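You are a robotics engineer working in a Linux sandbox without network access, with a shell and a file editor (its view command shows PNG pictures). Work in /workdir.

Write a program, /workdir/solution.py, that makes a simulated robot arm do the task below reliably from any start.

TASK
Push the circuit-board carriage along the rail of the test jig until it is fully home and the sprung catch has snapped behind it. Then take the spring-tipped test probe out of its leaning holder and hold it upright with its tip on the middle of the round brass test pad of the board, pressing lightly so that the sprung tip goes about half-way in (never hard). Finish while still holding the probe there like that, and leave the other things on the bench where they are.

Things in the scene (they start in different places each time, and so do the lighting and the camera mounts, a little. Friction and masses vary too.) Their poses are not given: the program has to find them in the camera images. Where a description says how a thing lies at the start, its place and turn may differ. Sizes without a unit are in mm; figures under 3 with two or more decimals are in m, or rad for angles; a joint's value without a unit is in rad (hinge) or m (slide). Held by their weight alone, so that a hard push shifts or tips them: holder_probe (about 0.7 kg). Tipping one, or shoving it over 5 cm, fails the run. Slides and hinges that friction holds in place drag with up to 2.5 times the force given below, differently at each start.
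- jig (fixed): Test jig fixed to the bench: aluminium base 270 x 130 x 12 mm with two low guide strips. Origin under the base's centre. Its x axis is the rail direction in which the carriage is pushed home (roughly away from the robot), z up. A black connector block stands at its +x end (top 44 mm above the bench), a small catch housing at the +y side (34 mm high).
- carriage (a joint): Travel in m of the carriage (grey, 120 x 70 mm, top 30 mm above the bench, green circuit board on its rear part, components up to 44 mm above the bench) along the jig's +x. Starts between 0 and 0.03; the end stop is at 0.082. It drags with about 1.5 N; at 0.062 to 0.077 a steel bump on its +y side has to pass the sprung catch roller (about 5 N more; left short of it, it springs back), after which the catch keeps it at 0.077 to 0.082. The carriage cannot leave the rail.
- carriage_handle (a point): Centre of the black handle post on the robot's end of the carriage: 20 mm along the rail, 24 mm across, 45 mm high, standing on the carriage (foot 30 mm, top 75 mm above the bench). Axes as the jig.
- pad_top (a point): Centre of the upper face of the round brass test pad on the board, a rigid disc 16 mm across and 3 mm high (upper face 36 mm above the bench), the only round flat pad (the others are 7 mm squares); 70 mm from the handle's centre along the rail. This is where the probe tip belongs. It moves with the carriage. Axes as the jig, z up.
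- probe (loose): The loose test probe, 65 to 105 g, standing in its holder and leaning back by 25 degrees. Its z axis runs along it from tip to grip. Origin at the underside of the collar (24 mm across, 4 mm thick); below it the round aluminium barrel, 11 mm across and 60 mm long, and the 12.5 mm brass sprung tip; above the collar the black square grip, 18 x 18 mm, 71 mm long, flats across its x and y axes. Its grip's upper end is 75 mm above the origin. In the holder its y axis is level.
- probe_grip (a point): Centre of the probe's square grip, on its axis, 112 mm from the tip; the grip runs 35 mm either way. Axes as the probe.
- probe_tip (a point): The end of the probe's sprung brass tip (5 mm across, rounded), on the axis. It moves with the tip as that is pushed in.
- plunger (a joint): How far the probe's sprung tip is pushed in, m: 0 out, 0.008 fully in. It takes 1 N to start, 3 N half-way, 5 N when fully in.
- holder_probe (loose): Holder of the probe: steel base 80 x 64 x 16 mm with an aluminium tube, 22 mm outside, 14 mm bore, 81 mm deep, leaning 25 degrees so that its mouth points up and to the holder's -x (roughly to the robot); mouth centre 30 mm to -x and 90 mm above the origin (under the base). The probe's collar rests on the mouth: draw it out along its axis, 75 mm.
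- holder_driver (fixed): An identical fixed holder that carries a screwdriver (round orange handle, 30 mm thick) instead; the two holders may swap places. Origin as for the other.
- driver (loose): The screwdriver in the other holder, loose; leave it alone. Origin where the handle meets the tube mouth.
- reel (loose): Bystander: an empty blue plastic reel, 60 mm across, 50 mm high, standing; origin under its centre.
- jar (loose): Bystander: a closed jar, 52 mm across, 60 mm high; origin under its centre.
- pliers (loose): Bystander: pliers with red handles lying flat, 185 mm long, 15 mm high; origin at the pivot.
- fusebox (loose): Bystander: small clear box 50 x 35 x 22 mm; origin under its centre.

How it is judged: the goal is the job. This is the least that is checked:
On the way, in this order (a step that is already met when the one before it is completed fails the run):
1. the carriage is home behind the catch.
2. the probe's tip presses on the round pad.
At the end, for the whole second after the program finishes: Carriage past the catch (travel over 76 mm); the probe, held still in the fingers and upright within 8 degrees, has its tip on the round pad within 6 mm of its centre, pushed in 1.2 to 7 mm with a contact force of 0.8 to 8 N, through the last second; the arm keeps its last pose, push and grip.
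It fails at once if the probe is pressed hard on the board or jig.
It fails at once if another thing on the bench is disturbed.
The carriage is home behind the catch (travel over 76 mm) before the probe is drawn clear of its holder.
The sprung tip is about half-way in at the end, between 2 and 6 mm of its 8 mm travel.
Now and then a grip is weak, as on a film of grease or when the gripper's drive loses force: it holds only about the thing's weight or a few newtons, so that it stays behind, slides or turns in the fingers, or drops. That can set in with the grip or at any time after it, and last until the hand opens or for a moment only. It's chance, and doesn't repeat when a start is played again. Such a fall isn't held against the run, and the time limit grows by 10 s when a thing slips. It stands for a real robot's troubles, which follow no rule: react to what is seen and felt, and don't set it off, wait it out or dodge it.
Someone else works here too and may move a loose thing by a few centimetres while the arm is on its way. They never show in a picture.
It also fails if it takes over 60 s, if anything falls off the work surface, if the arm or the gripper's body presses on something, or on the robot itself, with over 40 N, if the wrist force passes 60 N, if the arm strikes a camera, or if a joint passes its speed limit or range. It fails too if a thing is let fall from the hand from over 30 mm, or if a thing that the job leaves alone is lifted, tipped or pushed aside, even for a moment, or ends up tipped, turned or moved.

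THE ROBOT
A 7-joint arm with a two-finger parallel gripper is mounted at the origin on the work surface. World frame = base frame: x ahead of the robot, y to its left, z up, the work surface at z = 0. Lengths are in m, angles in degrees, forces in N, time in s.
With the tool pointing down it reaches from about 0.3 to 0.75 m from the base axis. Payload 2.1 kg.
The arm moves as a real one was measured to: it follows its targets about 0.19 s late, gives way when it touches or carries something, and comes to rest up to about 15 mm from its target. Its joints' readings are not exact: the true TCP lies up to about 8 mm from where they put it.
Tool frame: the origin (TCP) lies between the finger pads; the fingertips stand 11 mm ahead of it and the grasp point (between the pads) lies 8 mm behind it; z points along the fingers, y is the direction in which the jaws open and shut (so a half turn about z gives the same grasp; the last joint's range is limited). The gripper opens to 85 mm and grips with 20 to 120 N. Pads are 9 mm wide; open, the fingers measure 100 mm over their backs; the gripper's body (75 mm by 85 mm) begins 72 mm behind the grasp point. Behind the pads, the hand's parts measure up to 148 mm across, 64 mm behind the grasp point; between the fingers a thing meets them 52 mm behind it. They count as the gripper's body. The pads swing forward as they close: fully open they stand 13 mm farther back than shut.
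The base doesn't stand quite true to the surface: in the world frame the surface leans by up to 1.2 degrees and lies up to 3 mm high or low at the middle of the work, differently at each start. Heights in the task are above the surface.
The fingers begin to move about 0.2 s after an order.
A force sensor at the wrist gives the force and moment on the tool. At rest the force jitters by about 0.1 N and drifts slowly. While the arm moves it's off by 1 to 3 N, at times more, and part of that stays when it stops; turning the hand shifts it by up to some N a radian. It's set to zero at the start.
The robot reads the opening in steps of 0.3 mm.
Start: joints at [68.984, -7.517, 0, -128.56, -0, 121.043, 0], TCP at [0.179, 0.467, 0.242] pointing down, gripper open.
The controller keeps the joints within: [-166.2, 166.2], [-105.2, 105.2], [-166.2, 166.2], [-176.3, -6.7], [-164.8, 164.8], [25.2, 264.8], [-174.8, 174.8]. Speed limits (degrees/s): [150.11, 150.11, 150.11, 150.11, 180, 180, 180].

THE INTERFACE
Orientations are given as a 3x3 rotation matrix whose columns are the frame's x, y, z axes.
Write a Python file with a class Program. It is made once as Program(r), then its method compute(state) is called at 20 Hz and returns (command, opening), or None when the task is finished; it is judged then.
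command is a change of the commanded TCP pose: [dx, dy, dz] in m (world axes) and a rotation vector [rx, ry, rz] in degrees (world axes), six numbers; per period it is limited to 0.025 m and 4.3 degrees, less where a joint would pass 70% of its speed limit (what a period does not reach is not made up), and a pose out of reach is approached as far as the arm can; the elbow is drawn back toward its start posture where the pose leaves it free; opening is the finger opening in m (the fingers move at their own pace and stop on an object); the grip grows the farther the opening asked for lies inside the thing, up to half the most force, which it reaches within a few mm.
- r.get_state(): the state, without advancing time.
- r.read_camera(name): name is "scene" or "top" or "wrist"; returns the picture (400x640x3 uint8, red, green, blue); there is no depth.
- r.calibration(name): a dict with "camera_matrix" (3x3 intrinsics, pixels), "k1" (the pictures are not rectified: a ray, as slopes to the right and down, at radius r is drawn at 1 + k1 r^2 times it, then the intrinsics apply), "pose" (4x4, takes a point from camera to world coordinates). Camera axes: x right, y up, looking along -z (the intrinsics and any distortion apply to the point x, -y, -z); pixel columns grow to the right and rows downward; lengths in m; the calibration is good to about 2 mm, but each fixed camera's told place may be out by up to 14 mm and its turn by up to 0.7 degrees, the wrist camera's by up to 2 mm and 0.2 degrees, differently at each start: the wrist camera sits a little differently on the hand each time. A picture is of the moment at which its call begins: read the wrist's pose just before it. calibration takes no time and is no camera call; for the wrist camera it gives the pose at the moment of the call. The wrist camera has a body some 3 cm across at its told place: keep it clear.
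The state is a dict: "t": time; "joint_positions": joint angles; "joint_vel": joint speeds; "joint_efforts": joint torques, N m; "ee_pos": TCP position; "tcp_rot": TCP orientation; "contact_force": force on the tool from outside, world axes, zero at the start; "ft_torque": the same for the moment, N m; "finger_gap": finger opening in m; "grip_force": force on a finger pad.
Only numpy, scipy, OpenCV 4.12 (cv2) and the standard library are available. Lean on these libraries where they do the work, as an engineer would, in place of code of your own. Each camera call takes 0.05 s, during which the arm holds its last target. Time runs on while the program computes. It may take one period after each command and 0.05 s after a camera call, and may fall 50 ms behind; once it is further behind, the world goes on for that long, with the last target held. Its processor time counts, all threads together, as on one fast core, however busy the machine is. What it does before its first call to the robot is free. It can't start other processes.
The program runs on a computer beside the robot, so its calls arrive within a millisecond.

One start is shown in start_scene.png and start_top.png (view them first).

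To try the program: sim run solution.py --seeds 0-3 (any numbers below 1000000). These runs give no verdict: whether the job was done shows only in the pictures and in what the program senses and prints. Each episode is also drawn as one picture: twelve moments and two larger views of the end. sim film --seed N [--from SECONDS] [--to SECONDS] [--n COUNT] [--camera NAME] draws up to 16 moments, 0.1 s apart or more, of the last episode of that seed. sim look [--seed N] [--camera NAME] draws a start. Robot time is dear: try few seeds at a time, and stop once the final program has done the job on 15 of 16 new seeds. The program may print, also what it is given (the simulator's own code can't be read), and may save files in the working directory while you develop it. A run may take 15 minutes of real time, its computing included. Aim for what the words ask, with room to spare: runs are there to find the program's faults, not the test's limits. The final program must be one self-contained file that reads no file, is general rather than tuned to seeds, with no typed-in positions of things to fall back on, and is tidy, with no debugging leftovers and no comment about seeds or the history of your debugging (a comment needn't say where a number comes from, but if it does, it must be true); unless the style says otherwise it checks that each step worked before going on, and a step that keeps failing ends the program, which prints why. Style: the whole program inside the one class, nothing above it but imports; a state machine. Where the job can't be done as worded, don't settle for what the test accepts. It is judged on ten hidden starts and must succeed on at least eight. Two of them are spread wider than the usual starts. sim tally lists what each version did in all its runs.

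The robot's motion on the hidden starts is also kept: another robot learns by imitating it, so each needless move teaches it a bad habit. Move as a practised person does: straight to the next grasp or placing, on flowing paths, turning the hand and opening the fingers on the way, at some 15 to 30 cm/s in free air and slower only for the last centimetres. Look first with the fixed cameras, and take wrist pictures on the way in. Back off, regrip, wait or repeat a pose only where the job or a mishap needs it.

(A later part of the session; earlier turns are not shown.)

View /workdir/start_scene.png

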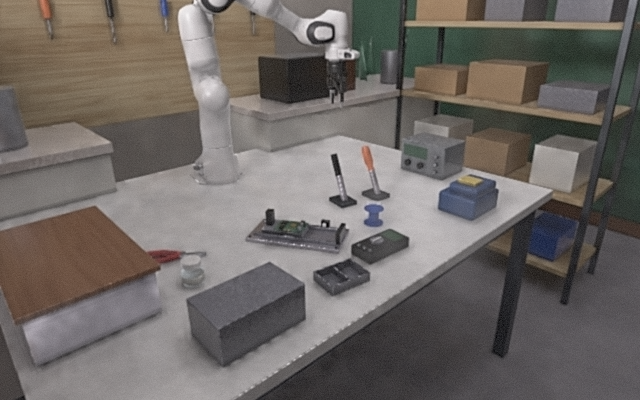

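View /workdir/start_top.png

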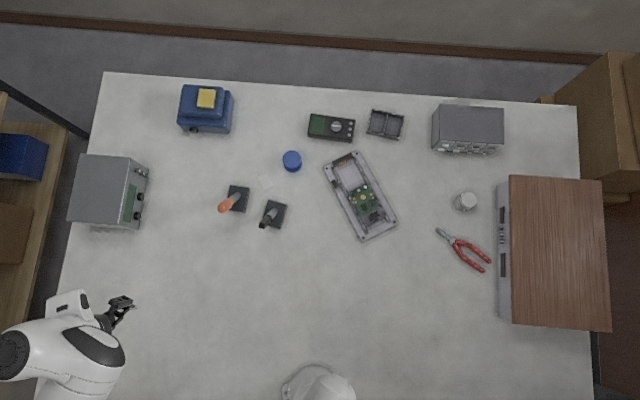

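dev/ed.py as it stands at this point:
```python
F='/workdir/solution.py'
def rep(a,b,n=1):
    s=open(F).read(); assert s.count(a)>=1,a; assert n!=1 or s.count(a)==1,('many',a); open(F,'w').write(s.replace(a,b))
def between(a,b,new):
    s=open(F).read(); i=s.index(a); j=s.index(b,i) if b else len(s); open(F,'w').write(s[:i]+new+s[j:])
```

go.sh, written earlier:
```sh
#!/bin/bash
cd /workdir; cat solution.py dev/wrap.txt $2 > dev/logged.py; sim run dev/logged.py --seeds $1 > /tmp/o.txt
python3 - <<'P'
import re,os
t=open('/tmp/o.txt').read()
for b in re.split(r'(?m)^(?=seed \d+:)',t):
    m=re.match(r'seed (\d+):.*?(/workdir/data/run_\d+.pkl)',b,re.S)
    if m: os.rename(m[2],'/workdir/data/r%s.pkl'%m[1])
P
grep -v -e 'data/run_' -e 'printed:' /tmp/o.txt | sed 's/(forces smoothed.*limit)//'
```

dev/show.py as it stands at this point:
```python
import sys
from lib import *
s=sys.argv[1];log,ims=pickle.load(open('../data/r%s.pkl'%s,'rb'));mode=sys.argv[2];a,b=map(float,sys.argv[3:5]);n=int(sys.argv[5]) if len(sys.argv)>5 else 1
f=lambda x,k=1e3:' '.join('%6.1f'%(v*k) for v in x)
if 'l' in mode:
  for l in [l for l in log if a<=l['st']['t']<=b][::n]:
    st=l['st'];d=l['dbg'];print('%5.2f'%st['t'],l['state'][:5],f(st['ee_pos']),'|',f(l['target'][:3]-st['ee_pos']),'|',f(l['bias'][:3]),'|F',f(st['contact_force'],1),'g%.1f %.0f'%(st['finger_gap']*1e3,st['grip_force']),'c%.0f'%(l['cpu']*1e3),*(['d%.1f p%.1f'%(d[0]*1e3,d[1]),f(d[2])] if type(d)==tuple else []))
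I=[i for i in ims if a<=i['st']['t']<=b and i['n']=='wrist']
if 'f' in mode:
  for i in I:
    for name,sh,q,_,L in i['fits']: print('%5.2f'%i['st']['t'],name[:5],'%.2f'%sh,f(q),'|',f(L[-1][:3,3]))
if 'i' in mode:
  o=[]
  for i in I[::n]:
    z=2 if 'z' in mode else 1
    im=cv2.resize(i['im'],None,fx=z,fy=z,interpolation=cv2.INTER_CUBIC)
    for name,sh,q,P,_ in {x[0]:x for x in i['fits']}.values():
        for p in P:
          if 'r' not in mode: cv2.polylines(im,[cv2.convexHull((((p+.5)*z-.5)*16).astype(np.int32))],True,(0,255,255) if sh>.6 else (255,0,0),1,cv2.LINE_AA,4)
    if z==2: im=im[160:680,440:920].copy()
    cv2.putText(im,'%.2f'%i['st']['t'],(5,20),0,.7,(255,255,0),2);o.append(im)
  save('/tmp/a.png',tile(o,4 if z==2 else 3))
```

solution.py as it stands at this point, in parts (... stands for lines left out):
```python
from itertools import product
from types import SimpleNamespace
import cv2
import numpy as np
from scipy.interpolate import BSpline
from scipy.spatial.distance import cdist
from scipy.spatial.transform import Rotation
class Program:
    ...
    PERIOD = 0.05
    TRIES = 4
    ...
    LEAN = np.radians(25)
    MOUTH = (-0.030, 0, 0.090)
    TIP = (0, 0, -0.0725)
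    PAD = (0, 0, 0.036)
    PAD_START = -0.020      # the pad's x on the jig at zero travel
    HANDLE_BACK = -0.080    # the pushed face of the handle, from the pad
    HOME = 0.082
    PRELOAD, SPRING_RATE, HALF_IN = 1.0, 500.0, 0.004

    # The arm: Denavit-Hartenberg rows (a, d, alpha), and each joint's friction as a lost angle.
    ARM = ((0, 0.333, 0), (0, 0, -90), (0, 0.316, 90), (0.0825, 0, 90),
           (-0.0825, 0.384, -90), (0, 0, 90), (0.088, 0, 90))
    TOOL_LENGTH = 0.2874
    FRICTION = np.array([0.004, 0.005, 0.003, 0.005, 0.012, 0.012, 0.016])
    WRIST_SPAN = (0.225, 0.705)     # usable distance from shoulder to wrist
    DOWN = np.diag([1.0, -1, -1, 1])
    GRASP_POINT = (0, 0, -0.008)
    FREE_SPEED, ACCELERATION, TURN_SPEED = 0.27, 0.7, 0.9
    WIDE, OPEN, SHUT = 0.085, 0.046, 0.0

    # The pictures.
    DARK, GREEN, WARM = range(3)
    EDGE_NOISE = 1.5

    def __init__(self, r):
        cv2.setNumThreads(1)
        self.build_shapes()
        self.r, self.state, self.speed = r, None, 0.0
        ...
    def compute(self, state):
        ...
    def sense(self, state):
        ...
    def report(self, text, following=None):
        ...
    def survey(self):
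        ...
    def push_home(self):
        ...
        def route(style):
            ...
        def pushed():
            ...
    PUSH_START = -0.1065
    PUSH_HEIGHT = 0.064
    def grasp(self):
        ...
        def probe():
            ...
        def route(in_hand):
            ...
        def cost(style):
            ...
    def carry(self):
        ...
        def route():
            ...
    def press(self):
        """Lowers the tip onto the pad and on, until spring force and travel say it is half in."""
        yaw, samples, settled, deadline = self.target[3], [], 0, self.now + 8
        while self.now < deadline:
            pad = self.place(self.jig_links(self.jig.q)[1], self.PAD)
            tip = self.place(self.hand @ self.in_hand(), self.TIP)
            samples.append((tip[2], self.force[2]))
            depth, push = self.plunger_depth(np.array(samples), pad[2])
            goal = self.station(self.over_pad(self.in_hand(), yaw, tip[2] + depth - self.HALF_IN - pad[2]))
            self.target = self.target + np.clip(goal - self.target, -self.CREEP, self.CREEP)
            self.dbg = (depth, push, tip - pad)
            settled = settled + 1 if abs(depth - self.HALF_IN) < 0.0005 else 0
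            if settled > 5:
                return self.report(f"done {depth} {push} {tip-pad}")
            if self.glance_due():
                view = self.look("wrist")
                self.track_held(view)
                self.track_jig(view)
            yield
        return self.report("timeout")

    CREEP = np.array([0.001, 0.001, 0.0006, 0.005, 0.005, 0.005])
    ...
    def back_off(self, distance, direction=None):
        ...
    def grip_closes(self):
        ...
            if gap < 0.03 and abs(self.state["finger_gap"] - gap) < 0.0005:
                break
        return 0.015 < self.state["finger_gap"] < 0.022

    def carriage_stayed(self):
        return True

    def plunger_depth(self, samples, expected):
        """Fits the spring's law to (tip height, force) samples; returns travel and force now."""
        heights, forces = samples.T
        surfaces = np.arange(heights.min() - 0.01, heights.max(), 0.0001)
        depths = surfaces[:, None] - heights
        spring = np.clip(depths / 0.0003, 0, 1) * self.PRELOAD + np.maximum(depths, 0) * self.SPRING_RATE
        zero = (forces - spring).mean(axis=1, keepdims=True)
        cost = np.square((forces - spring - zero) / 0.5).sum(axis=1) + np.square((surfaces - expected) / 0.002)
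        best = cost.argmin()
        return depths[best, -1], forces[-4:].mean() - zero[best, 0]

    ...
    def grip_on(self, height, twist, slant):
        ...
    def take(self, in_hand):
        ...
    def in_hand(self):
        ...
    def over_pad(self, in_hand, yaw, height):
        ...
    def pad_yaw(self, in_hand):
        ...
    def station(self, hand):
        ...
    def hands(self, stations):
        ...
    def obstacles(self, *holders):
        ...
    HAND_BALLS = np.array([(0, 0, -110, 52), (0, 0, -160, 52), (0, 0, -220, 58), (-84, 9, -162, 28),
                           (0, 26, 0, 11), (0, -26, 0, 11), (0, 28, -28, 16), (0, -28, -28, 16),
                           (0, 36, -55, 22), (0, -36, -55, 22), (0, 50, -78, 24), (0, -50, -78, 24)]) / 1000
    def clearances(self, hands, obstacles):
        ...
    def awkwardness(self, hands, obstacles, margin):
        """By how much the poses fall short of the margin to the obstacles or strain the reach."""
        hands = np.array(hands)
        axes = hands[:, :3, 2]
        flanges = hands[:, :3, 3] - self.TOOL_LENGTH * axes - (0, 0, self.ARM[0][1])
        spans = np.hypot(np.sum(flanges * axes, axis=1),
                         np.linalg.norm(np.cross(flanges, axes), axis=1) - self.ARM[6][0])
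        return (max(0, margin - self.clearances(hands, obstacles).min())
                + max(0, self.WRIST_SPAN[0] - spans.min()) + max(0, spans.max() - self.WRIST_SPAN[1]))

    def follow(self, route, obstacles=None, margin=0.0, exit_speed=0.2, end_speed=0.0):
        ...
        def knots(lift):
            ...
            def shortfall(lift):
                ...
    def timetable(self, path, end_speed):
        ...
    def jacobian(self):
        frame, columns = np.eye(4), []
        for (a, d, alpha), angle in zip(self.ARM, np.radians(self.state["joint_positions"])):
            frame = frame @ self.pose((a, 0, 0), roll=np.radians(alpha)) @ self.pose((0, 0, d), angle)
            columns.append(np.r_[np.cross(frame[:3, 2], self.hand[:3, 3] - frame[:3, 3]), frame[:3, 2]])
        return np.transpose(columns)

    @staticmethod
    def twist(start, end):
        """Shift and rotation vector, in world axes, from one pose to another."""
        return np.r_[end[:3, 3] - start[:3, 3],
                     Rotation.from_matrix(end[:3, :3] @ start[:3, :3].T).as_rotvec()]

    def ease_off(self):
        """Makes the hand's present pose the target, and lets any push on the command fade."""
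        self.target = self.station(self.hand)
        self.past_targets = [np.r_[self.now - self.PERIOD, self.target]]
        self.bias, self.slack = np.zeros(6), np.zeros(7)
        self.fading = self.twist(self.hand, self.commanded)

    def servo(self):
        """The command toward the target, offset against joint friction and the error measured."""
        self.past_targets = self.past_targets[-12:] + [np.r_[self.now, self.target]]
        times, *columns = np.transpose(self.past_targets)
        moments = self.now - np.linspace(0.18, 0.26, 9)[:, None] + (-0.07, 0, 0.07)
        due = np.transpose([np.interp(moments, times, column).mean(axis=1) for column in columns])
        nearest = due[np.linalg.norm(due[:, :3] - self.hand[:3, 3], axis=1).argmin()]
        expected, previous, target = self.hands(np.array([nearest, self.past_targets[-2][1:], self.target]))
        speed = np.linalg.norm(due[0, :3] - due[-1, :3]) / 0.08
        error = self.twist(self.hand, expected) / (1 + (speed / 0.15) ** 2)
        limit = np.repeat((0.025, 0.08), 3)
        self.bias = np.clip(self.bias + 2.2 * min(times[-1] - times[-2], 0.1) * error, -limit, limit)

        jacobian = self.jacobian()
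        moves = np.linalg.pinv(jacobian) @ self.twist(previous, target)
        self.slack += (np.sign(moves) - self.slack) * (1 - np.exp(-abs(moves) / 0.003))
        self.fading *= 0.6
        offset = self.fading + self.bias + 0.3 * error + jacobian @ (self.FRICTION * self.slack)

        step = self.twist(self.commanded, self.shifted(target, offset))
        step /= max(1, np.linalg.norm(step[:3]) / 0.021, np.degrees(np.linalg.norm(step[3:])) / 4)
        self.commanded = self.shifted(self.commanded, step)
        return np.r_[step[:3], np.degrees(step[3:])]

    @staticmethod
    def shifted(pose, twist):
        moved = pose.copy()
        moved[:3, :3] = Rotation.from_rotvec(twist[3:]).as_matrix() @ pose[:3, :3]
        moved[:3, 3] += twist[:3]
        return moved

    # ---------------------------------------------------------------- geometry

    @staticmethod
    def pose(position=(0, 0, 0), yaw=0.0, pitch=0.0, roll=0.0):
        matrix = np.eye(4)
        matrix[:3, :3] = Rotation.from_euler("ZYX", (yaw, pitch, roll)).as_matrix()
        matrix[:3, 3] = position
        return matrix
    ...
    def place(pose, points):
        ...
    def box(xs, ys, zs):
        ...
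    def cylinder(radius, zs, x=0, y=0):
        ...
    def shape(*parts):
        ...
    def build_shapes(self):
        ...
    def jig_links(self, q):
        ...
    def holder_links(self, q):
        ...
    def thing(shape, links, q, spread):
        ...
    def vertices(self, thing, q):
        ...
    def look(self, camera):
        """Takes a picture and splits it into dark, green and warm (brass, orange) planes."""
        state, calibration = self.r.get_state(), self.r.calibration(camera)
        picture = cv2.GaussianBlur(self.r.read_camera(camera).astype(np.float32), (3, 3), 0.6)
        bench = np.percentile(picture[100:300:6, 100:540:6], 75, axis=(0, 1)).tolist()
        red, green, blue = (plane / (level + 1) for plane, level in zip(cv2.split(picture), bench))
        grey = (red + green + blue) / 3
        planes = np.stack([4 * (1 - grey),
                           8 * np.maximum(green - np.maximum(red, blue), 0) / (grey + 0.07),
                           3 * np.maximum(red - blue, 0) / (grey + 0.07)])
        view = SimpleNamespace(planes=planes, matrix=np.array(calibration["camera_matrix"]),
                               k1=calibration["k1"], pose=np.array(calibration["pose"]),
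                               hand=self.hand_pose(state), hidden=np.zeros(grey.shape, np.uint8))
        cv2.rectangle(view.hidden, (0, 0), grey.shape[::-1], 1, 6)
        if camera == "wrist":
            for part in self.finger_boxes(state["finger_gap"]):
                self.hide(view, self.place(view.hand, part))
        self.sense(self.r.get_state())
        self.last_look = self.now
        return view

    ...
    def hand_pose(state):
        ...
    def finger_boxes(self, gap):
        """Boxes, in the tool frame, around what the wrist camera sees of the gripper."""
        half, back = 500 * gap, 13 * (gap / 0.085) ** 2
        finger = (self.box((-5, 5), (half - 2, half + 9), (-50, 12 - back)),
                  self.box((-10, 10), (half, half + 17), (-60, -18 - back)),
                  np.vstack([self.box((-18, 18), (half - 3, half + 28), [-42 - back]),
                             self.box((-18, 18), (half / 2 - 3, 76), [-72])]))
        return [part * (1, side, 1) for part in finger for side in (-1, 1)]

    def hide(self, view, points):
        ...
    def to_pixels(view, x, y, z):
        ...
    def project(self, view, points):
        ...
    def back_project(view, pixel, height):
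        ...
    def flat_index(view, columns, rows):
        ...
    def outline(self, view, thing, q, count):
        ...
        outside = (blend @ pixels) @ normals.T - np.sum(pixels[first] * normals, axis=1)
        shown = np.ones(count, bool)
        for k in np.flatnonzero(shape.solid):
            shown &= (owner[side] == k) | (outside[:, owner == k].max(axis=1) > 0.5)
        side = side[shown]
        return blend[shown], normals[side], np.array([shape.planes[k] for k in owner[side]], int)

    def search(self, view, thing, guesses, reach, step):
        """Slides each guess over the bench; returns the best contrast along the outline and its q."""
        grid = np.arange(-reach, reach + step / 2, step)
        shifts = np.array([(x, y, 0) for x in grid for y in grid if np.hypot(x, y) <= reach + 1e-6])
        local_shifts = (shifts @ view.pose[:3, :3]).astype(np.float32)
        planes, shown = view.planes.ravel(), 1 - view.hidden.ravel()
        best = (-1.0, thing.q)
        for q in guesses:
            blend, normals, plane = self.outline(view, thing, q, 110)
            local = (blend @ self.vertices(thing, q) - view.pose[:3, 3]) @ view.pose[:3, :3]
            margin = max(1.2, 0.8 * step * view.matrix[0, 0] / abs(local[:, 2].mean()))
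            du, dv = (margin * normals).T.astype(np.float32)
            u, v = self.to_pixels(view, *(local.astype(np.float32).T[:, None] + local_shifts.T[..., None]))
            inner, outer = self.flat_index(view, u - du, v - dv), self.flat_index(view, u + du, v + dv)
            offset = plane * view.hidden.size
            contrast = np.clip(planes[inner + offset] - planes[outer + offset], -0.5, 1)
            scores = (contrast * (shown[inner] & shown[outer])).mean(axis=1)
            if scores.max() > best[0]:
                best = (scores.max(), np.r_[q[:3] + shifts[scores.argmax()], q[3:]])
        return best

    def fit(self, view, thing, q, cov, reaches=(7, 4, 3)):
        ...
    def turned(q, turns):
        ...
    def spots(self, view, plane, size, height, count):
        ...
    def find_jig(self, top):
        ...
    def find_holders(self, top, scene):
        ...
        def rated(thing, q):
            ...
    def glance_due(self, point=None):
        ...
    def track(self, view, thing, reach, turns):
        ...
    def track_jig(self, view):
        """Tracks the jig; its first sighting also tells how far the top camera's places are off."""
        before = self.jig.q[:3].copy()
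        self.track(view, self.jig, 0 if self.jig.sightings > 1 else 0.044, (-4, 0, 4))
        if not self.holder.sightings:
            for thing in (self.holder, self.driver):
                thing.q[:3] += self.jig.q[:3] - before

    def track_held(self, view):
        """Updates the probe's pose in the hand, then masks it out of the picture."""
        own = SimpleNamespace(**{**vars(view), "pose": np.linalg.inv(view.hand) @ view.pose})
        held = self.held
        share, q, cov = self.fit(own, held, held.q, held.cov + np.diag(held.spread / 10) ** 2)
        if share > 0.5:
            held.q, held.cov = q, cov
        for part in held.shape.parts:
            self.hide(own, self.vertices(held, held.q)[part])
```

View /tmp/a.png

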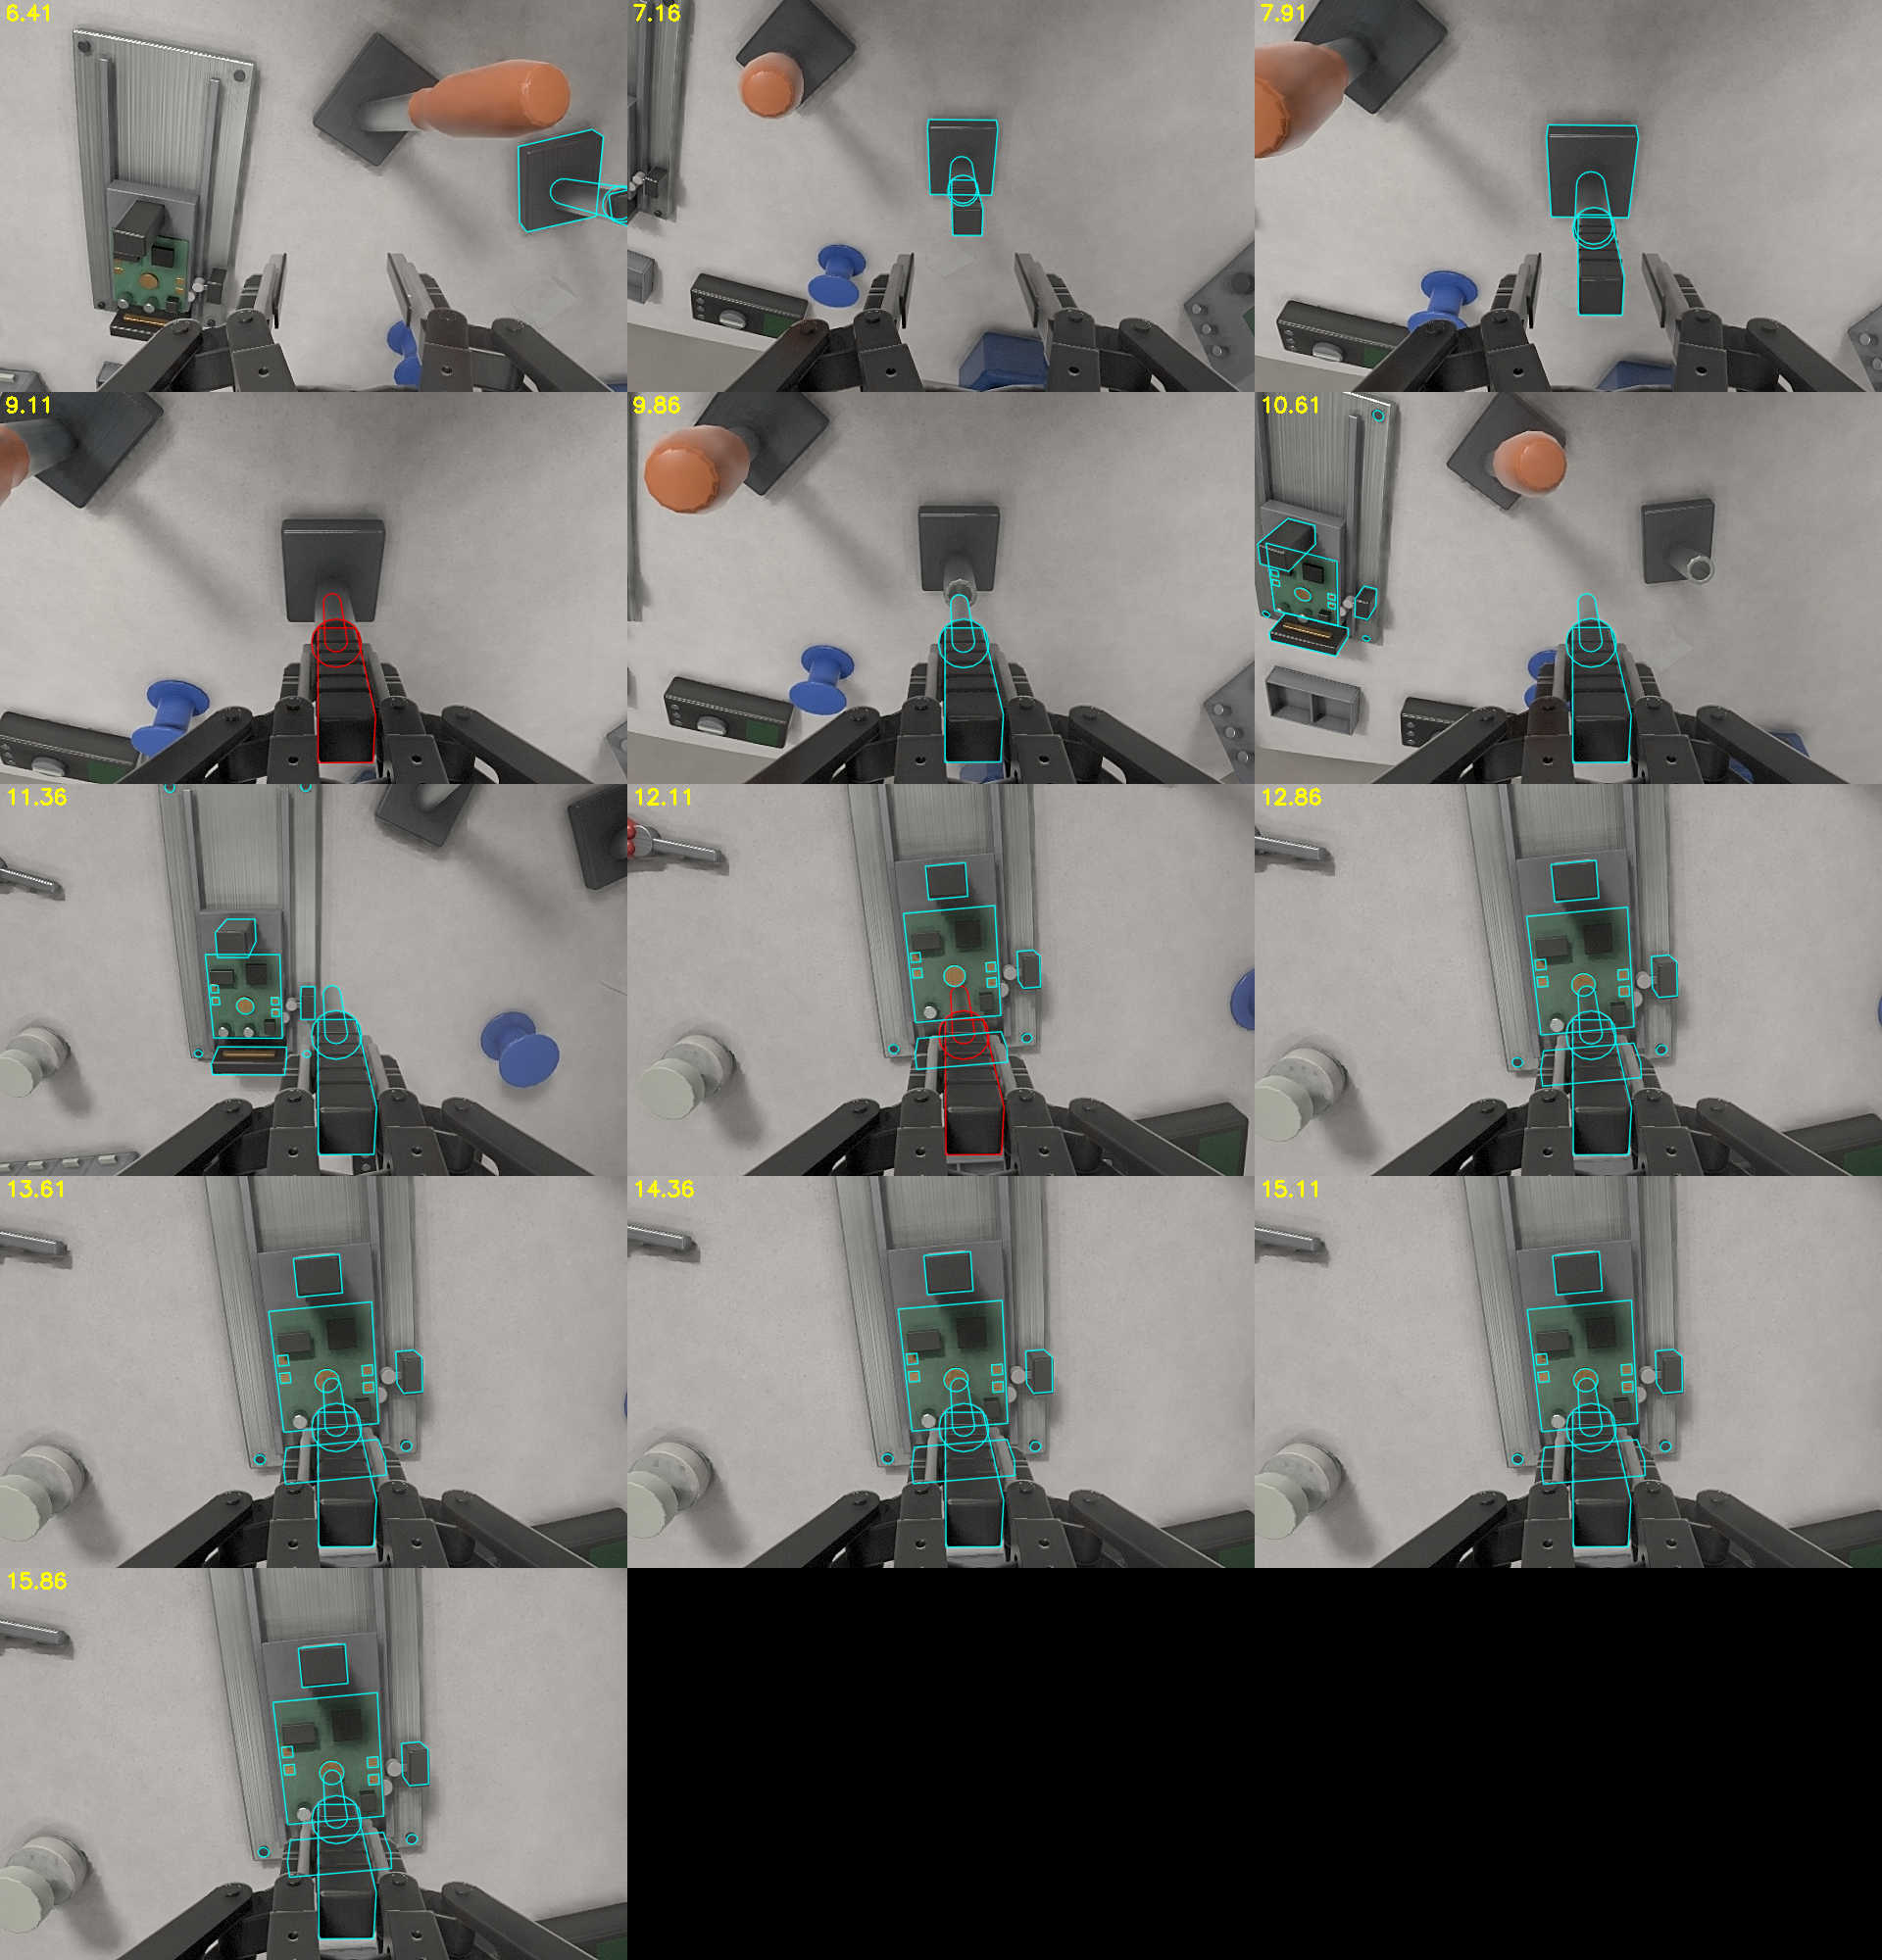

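```bash
cd /workdir/dev; python3 - <<'E'
from ed import *
rep("DARK, GREEN, WARM = range(3)","DARK, GREEN, WARM, DULL = range(4)")
between("        planes = np.stack([4 * (1 - grey)","        view = SimpleNamespace(planes",'''        dark = 4 * (1 - grey)
        warm = 3 * np.maximum(red - blue, 0) / (grey + 0.07)
        green = 7 * np.maximum(green - np.maximum(red, (red + blue) / 2), 0) / (grey + 0.07)
        planes = np.stack([dark, green, warm, dark - 2 * grey * (green + warm)])
''')
rep("splits it into dark, green and warm (brass, orange) planes","splits it into planes: dark, green, warm (brass, orange) and dull")
rep("(half - 2, half + 9)","(half - 1, half + 9)");rep("(half - 3, half + 28)","(half - 1, half + 28)");rep("(half / 2 - 3, 76)","(half / 2 + 3, 76)")
between("    def search(","        local_shifts",'''    @staticmethod
    def around(reach, step):
        """A grid of level shifts, and its step, for search()."""
        grid = np.arange(-reach, reach + step / 2, step)
        shifts = np.array(list(product(grid, grid, [0])))
        return shifts[np.linalg.norm(shifts, axis=1) < reach + 1e-6], step

    def search(self, view, thing, guesses, shifts, step):
        """Tries each guess at each shift; returns the best contrast along the outline and its q."""
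''')
import re
s=open(F).read()
s=re.sub(r"(self\.search\(.*), (0\.0\d+|reach), (0\.00\d)\)",r"\1, *self.around(\2, \3))",s);open(F,'w').write(s)
between("    def track_held(",None,'''    def track_held(self, view):
        """Updates the probe's pose in the hand and masks it out; returns whether it has slipped."""
        own = SimpleNamespace(**{**vars(view), "pose": np.linalg.inv(view.hand) @ view.pose})
        held, tip = self.held, self.place(self.in_hand(), self.TIP)
        shifts = np.array(list(product(range(-6, 7, 2), [0], range(-8, 60, 2)))) / 1000
        guesses = [np.r_[0, held.q[1], 0, 0, held.q[4] + turn, 0] for turn in np.radians(range(-24, 25, 3))]
        kept, _ = self.search(own, held, [held.q], np.zeros((1, 3)), 0.0015)
        moved, q = self.search(own, held, guesses, shifts, 0.0015)
        self.dbg2 = (kept, moved, q)
        slipped = False
        if moved > kept + 0.06:
            share, q, cov = self.fit(own, held, q, np.diag(held.spread ** 2) * (1, 1, 4, 1, 4, 1))
            slipped = share > 0.6 and np.linalg.norm(self.place(held.links(q)[0], self.TIP) - tip) > 0.0025
        if slipped:
            held.q, held.cov, held.sightings = q, cov, 0
        elif held.sightings < 5:
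            share, q, cov = self.fit(own, held, held.q, held.cov, (4, 3))
            if share > 0.7:
                held.q, held.cov, held.sightings = q, cov, held.sightings + 1
        for part in held.shape.parts:
            self.hide(own, self.vertices(held, held.q)[part])
        return slipped
''')
rep("    WRIST_SPAN","    EXTRA_LAG = np.array([-0.05, 0.01, -0.03, 0.01, -0.01, 0.01, -0.04])\n    STIFFNESS = 600.0\n    WRIST_SPAN")
rep("self.bias + 0.3 * error + jacobian @ (self.FRICTION * self.slack)","self.bias + 0.6 * error\n        offset += jacobian @ (self.FRICTION * self.slack + self.EXTRA_LAG * moves / elapsed)\n        offset[2] -= self.pressing / self.STIFFNESS")
rep("        self.bias = np.clip(self.bias + 2.2 * min(times[-1] - times[-2], 0.1) * error","        elapsed = min(times[-1] - times[-2], 2 * self.PERIOD)\n        self.bias = np.clip(self.bias + 3 * elapsed * error")
rep("(speed / 0.15)","(speed / 0.1)")
rep("self.bias, self.slack = np.zeros(6), np.zeros(7)","self.bias, self.slack, self.pressing = np.zeros(6), np.zeros(7), 0.0")
rep("            self.dbg = (depth","            self.pressing = self.spring(depth + self.hand[2, 3] - self.target[2])\n            self.dbg = (depth")
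rep("np.clip(depths / 0.0003, 0, 1) * self.PRELOAD + np.maximum(depths, 0) * self.SPRING_RATE","self.spring(depths)")
rep("    def plunger_depth(",'''    def spring(self, depth):
        return np.clip(depth / 0.0003, 0, 1) * self.PRELOAD + np.maximum(depth, 0) * self.SPRING_RATE

    def plunger_depth(''')
E
cat >> wrap.txt <<'E'
    def track_held(s,v):
        o=super().track_held(v); s.r.ims[-1]['held']=(o,getattr(s,'dbg2',None),s.held.q.copy())
        if o: print('%.2f slip'%s.now,(s.held.q*1e3).round(1),s.state['grip_force'])
        return o
    def take(s,h):
        print('  take',(h[:3,3]*1e3).round(1),h[:3,2].round(2),h[:3,0].round(1),'J',s.state['joint_positions'].round()); return super().take(h)
E
sed -i "s/^    for name,sh,q,_,L in i\['fits'\]: print/    if 'held' in i: print('      held',i['held'])\n&/" show.py
./go.sh 2-7
```

```text
seed 2: ran (23.48 s, 0.33 s of it while the program computed)
  peaks : {'wrist_N': 18.22, 'joint_speed': 0.46}
      5.5 s: carriage at its end stop, travel 76 mm
      take [ 0.  0. 22.] [ 0.  0. -1.] [1. 0. 0.] J [  21.   15.    9. -125.  -46.  144.  100.]
    9.88 slip [  6.5  -1.4  44.9  -1.4 391.3   8.1] 58.60163295202426
     22.2 s: timeout
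seed 3: ran (27.92 s, 0.38 s of it while the program computed)
  peaks : {'wrist_N': 22.31, 'joint_speed': 0.61}
      6.6 s: the carriage did not reach its end stop
      9.1 s: carriage at its end stop, travel 77 mm
      take [ 0.  0. 22.] [ 0.  0. -1.] [1. 0. 0.] J [  -6.  -11.   28. -164.  -59.  183.   64.]
    14.25 slip [  6.   -1.5  42.7  -1.7 325.    9.1] 58.36087852011129
    15.25 slip [  7.5  -1.5  50.1  -0.7 394.4   1.9] 58.626888657399036
     26.6 s: timeout
seed 4: ran (21.14 s, 0.29 s of it while the program computed)
  peaks : {'wrist_N': 19.58, 'joint_speed': 0.55}
      5.0 s: carriage at its end stop, travel 77 mm
      take [ 0.  0. 22.] [ 0.  0. -1.] [1. 0. 0.] J [  43.  -11.  -24. -166.   15.  180.  -27.]
    8.54 slip [  6.4  -2.   38.   -1.  328.1   6.1] 63.62418731618014
     19.8 s: timeout
seed 5: ran (20.9 s, 0.3 s of it while the program computed)
  peaks : {'wrist_N': 21.95, 'joint_speed': 0.59}
      5.7 s: carriage at its end stop, travel 79 mm
      take [ 0.  0. 22.] [ 0.  0. -1.] [1. 0. 0.] J [   8.    1.   15. -146.  -48.  155.   94.]
    10.45 slip [  4.5  -1.8  31.7  -1.3 363.    7.6] 58.44683494115088
    13.70 slip [ -5.8  -1.1  59.7  -0.6 310.7   6.5] 58.47640849532581
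    13.95 slip [  7.2  -1.9  41.4  -1.2 416.2   7.7] 58.4797169151534
     19.6 s: done 0.0038525650809253277 3.362486761460274 [-0.03346155  0.01414904 -0.02454785]
seed 6: ran (26.9 s, 0.3 s of it while the program computed)
  peaks : {'wrist_N': 22.22, 'joint_speed': 0.58}
      6.0 s: the carriage did not reach its end stop
      8.6 s: carriage at its end stop, travel 80 mm
      take [ 0.  0. 22.] [ 0.  0. -1.] [1. 0. 0.] J [  15.    7.   21. -140.  -46.  164.   65.]
    13.05 slip [  7.3  -1.8  43.9  -1.4 411.6   7.7] 58.648563791124815
    16.55 slip [  4.1  -2.   36.2  -1.3 426.8   6.6] 58.36955787126385
    17.80 slip [  3.9  -2.9  26.3  -0.  297.3  -1.2] 58.368990727167045
    19.30 slip [ -6.1  -2.7  10.3   1.1 406.9  -7.6] 58.36951468606827
    19.80 slip [  6.2  -2.2  36.6  -1.8 354.2   8.2] 58.36613722675253
     25.6 s: timeout
seed 7: ran (23.2 s, 0.3 s of it while the program computed)
  peaks : {'wrist_N': 22.77, 'joint_speed': 0.46}
      5.5 s: carriage at its end stop, travel 77 mm
      take [ 0.  0. 22.] [ 0.  0. -1.] [1. 0. 0.] J [   6.    0.   24. -151.  -48.  174.   57.]
    9.60 slip [ 2.900e+00 -3.000e-01  3.100e+01 -2.400e+00  3.544e+02  1.390e+01] 58.43993067741394
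    12.85 slip [  7.2  -0.9  45.2  -1.7 403.    9.1] 58.55012118816376
    15.35 slip [ 4.500e+00 -1.800e+00  3.920e+01 -0.000e+00  4.113e+02 -2.000e-01] 58.5479074716568
    15.85 slip [  4.8  -1.2  34.3  -0.8 350.    6.1] 58.553194999694824
     21.9 s: timeout
seed 2 drawn, picture: /workdir/pics/film_34_2.png
seed 3 drawn, picture: /workdir/pics/film_34_3.png
seed 4 drawn, picture: /workdir/pics/film_34_4.png
seed 5 drawn, picture: /workdir/pics/film_34_5.png
seed 6 drawn, picture: /workdir/pics/film_34_6.png
seed 7 drawn, picture: /workdir/pics/film_34_7.png
6 run
```

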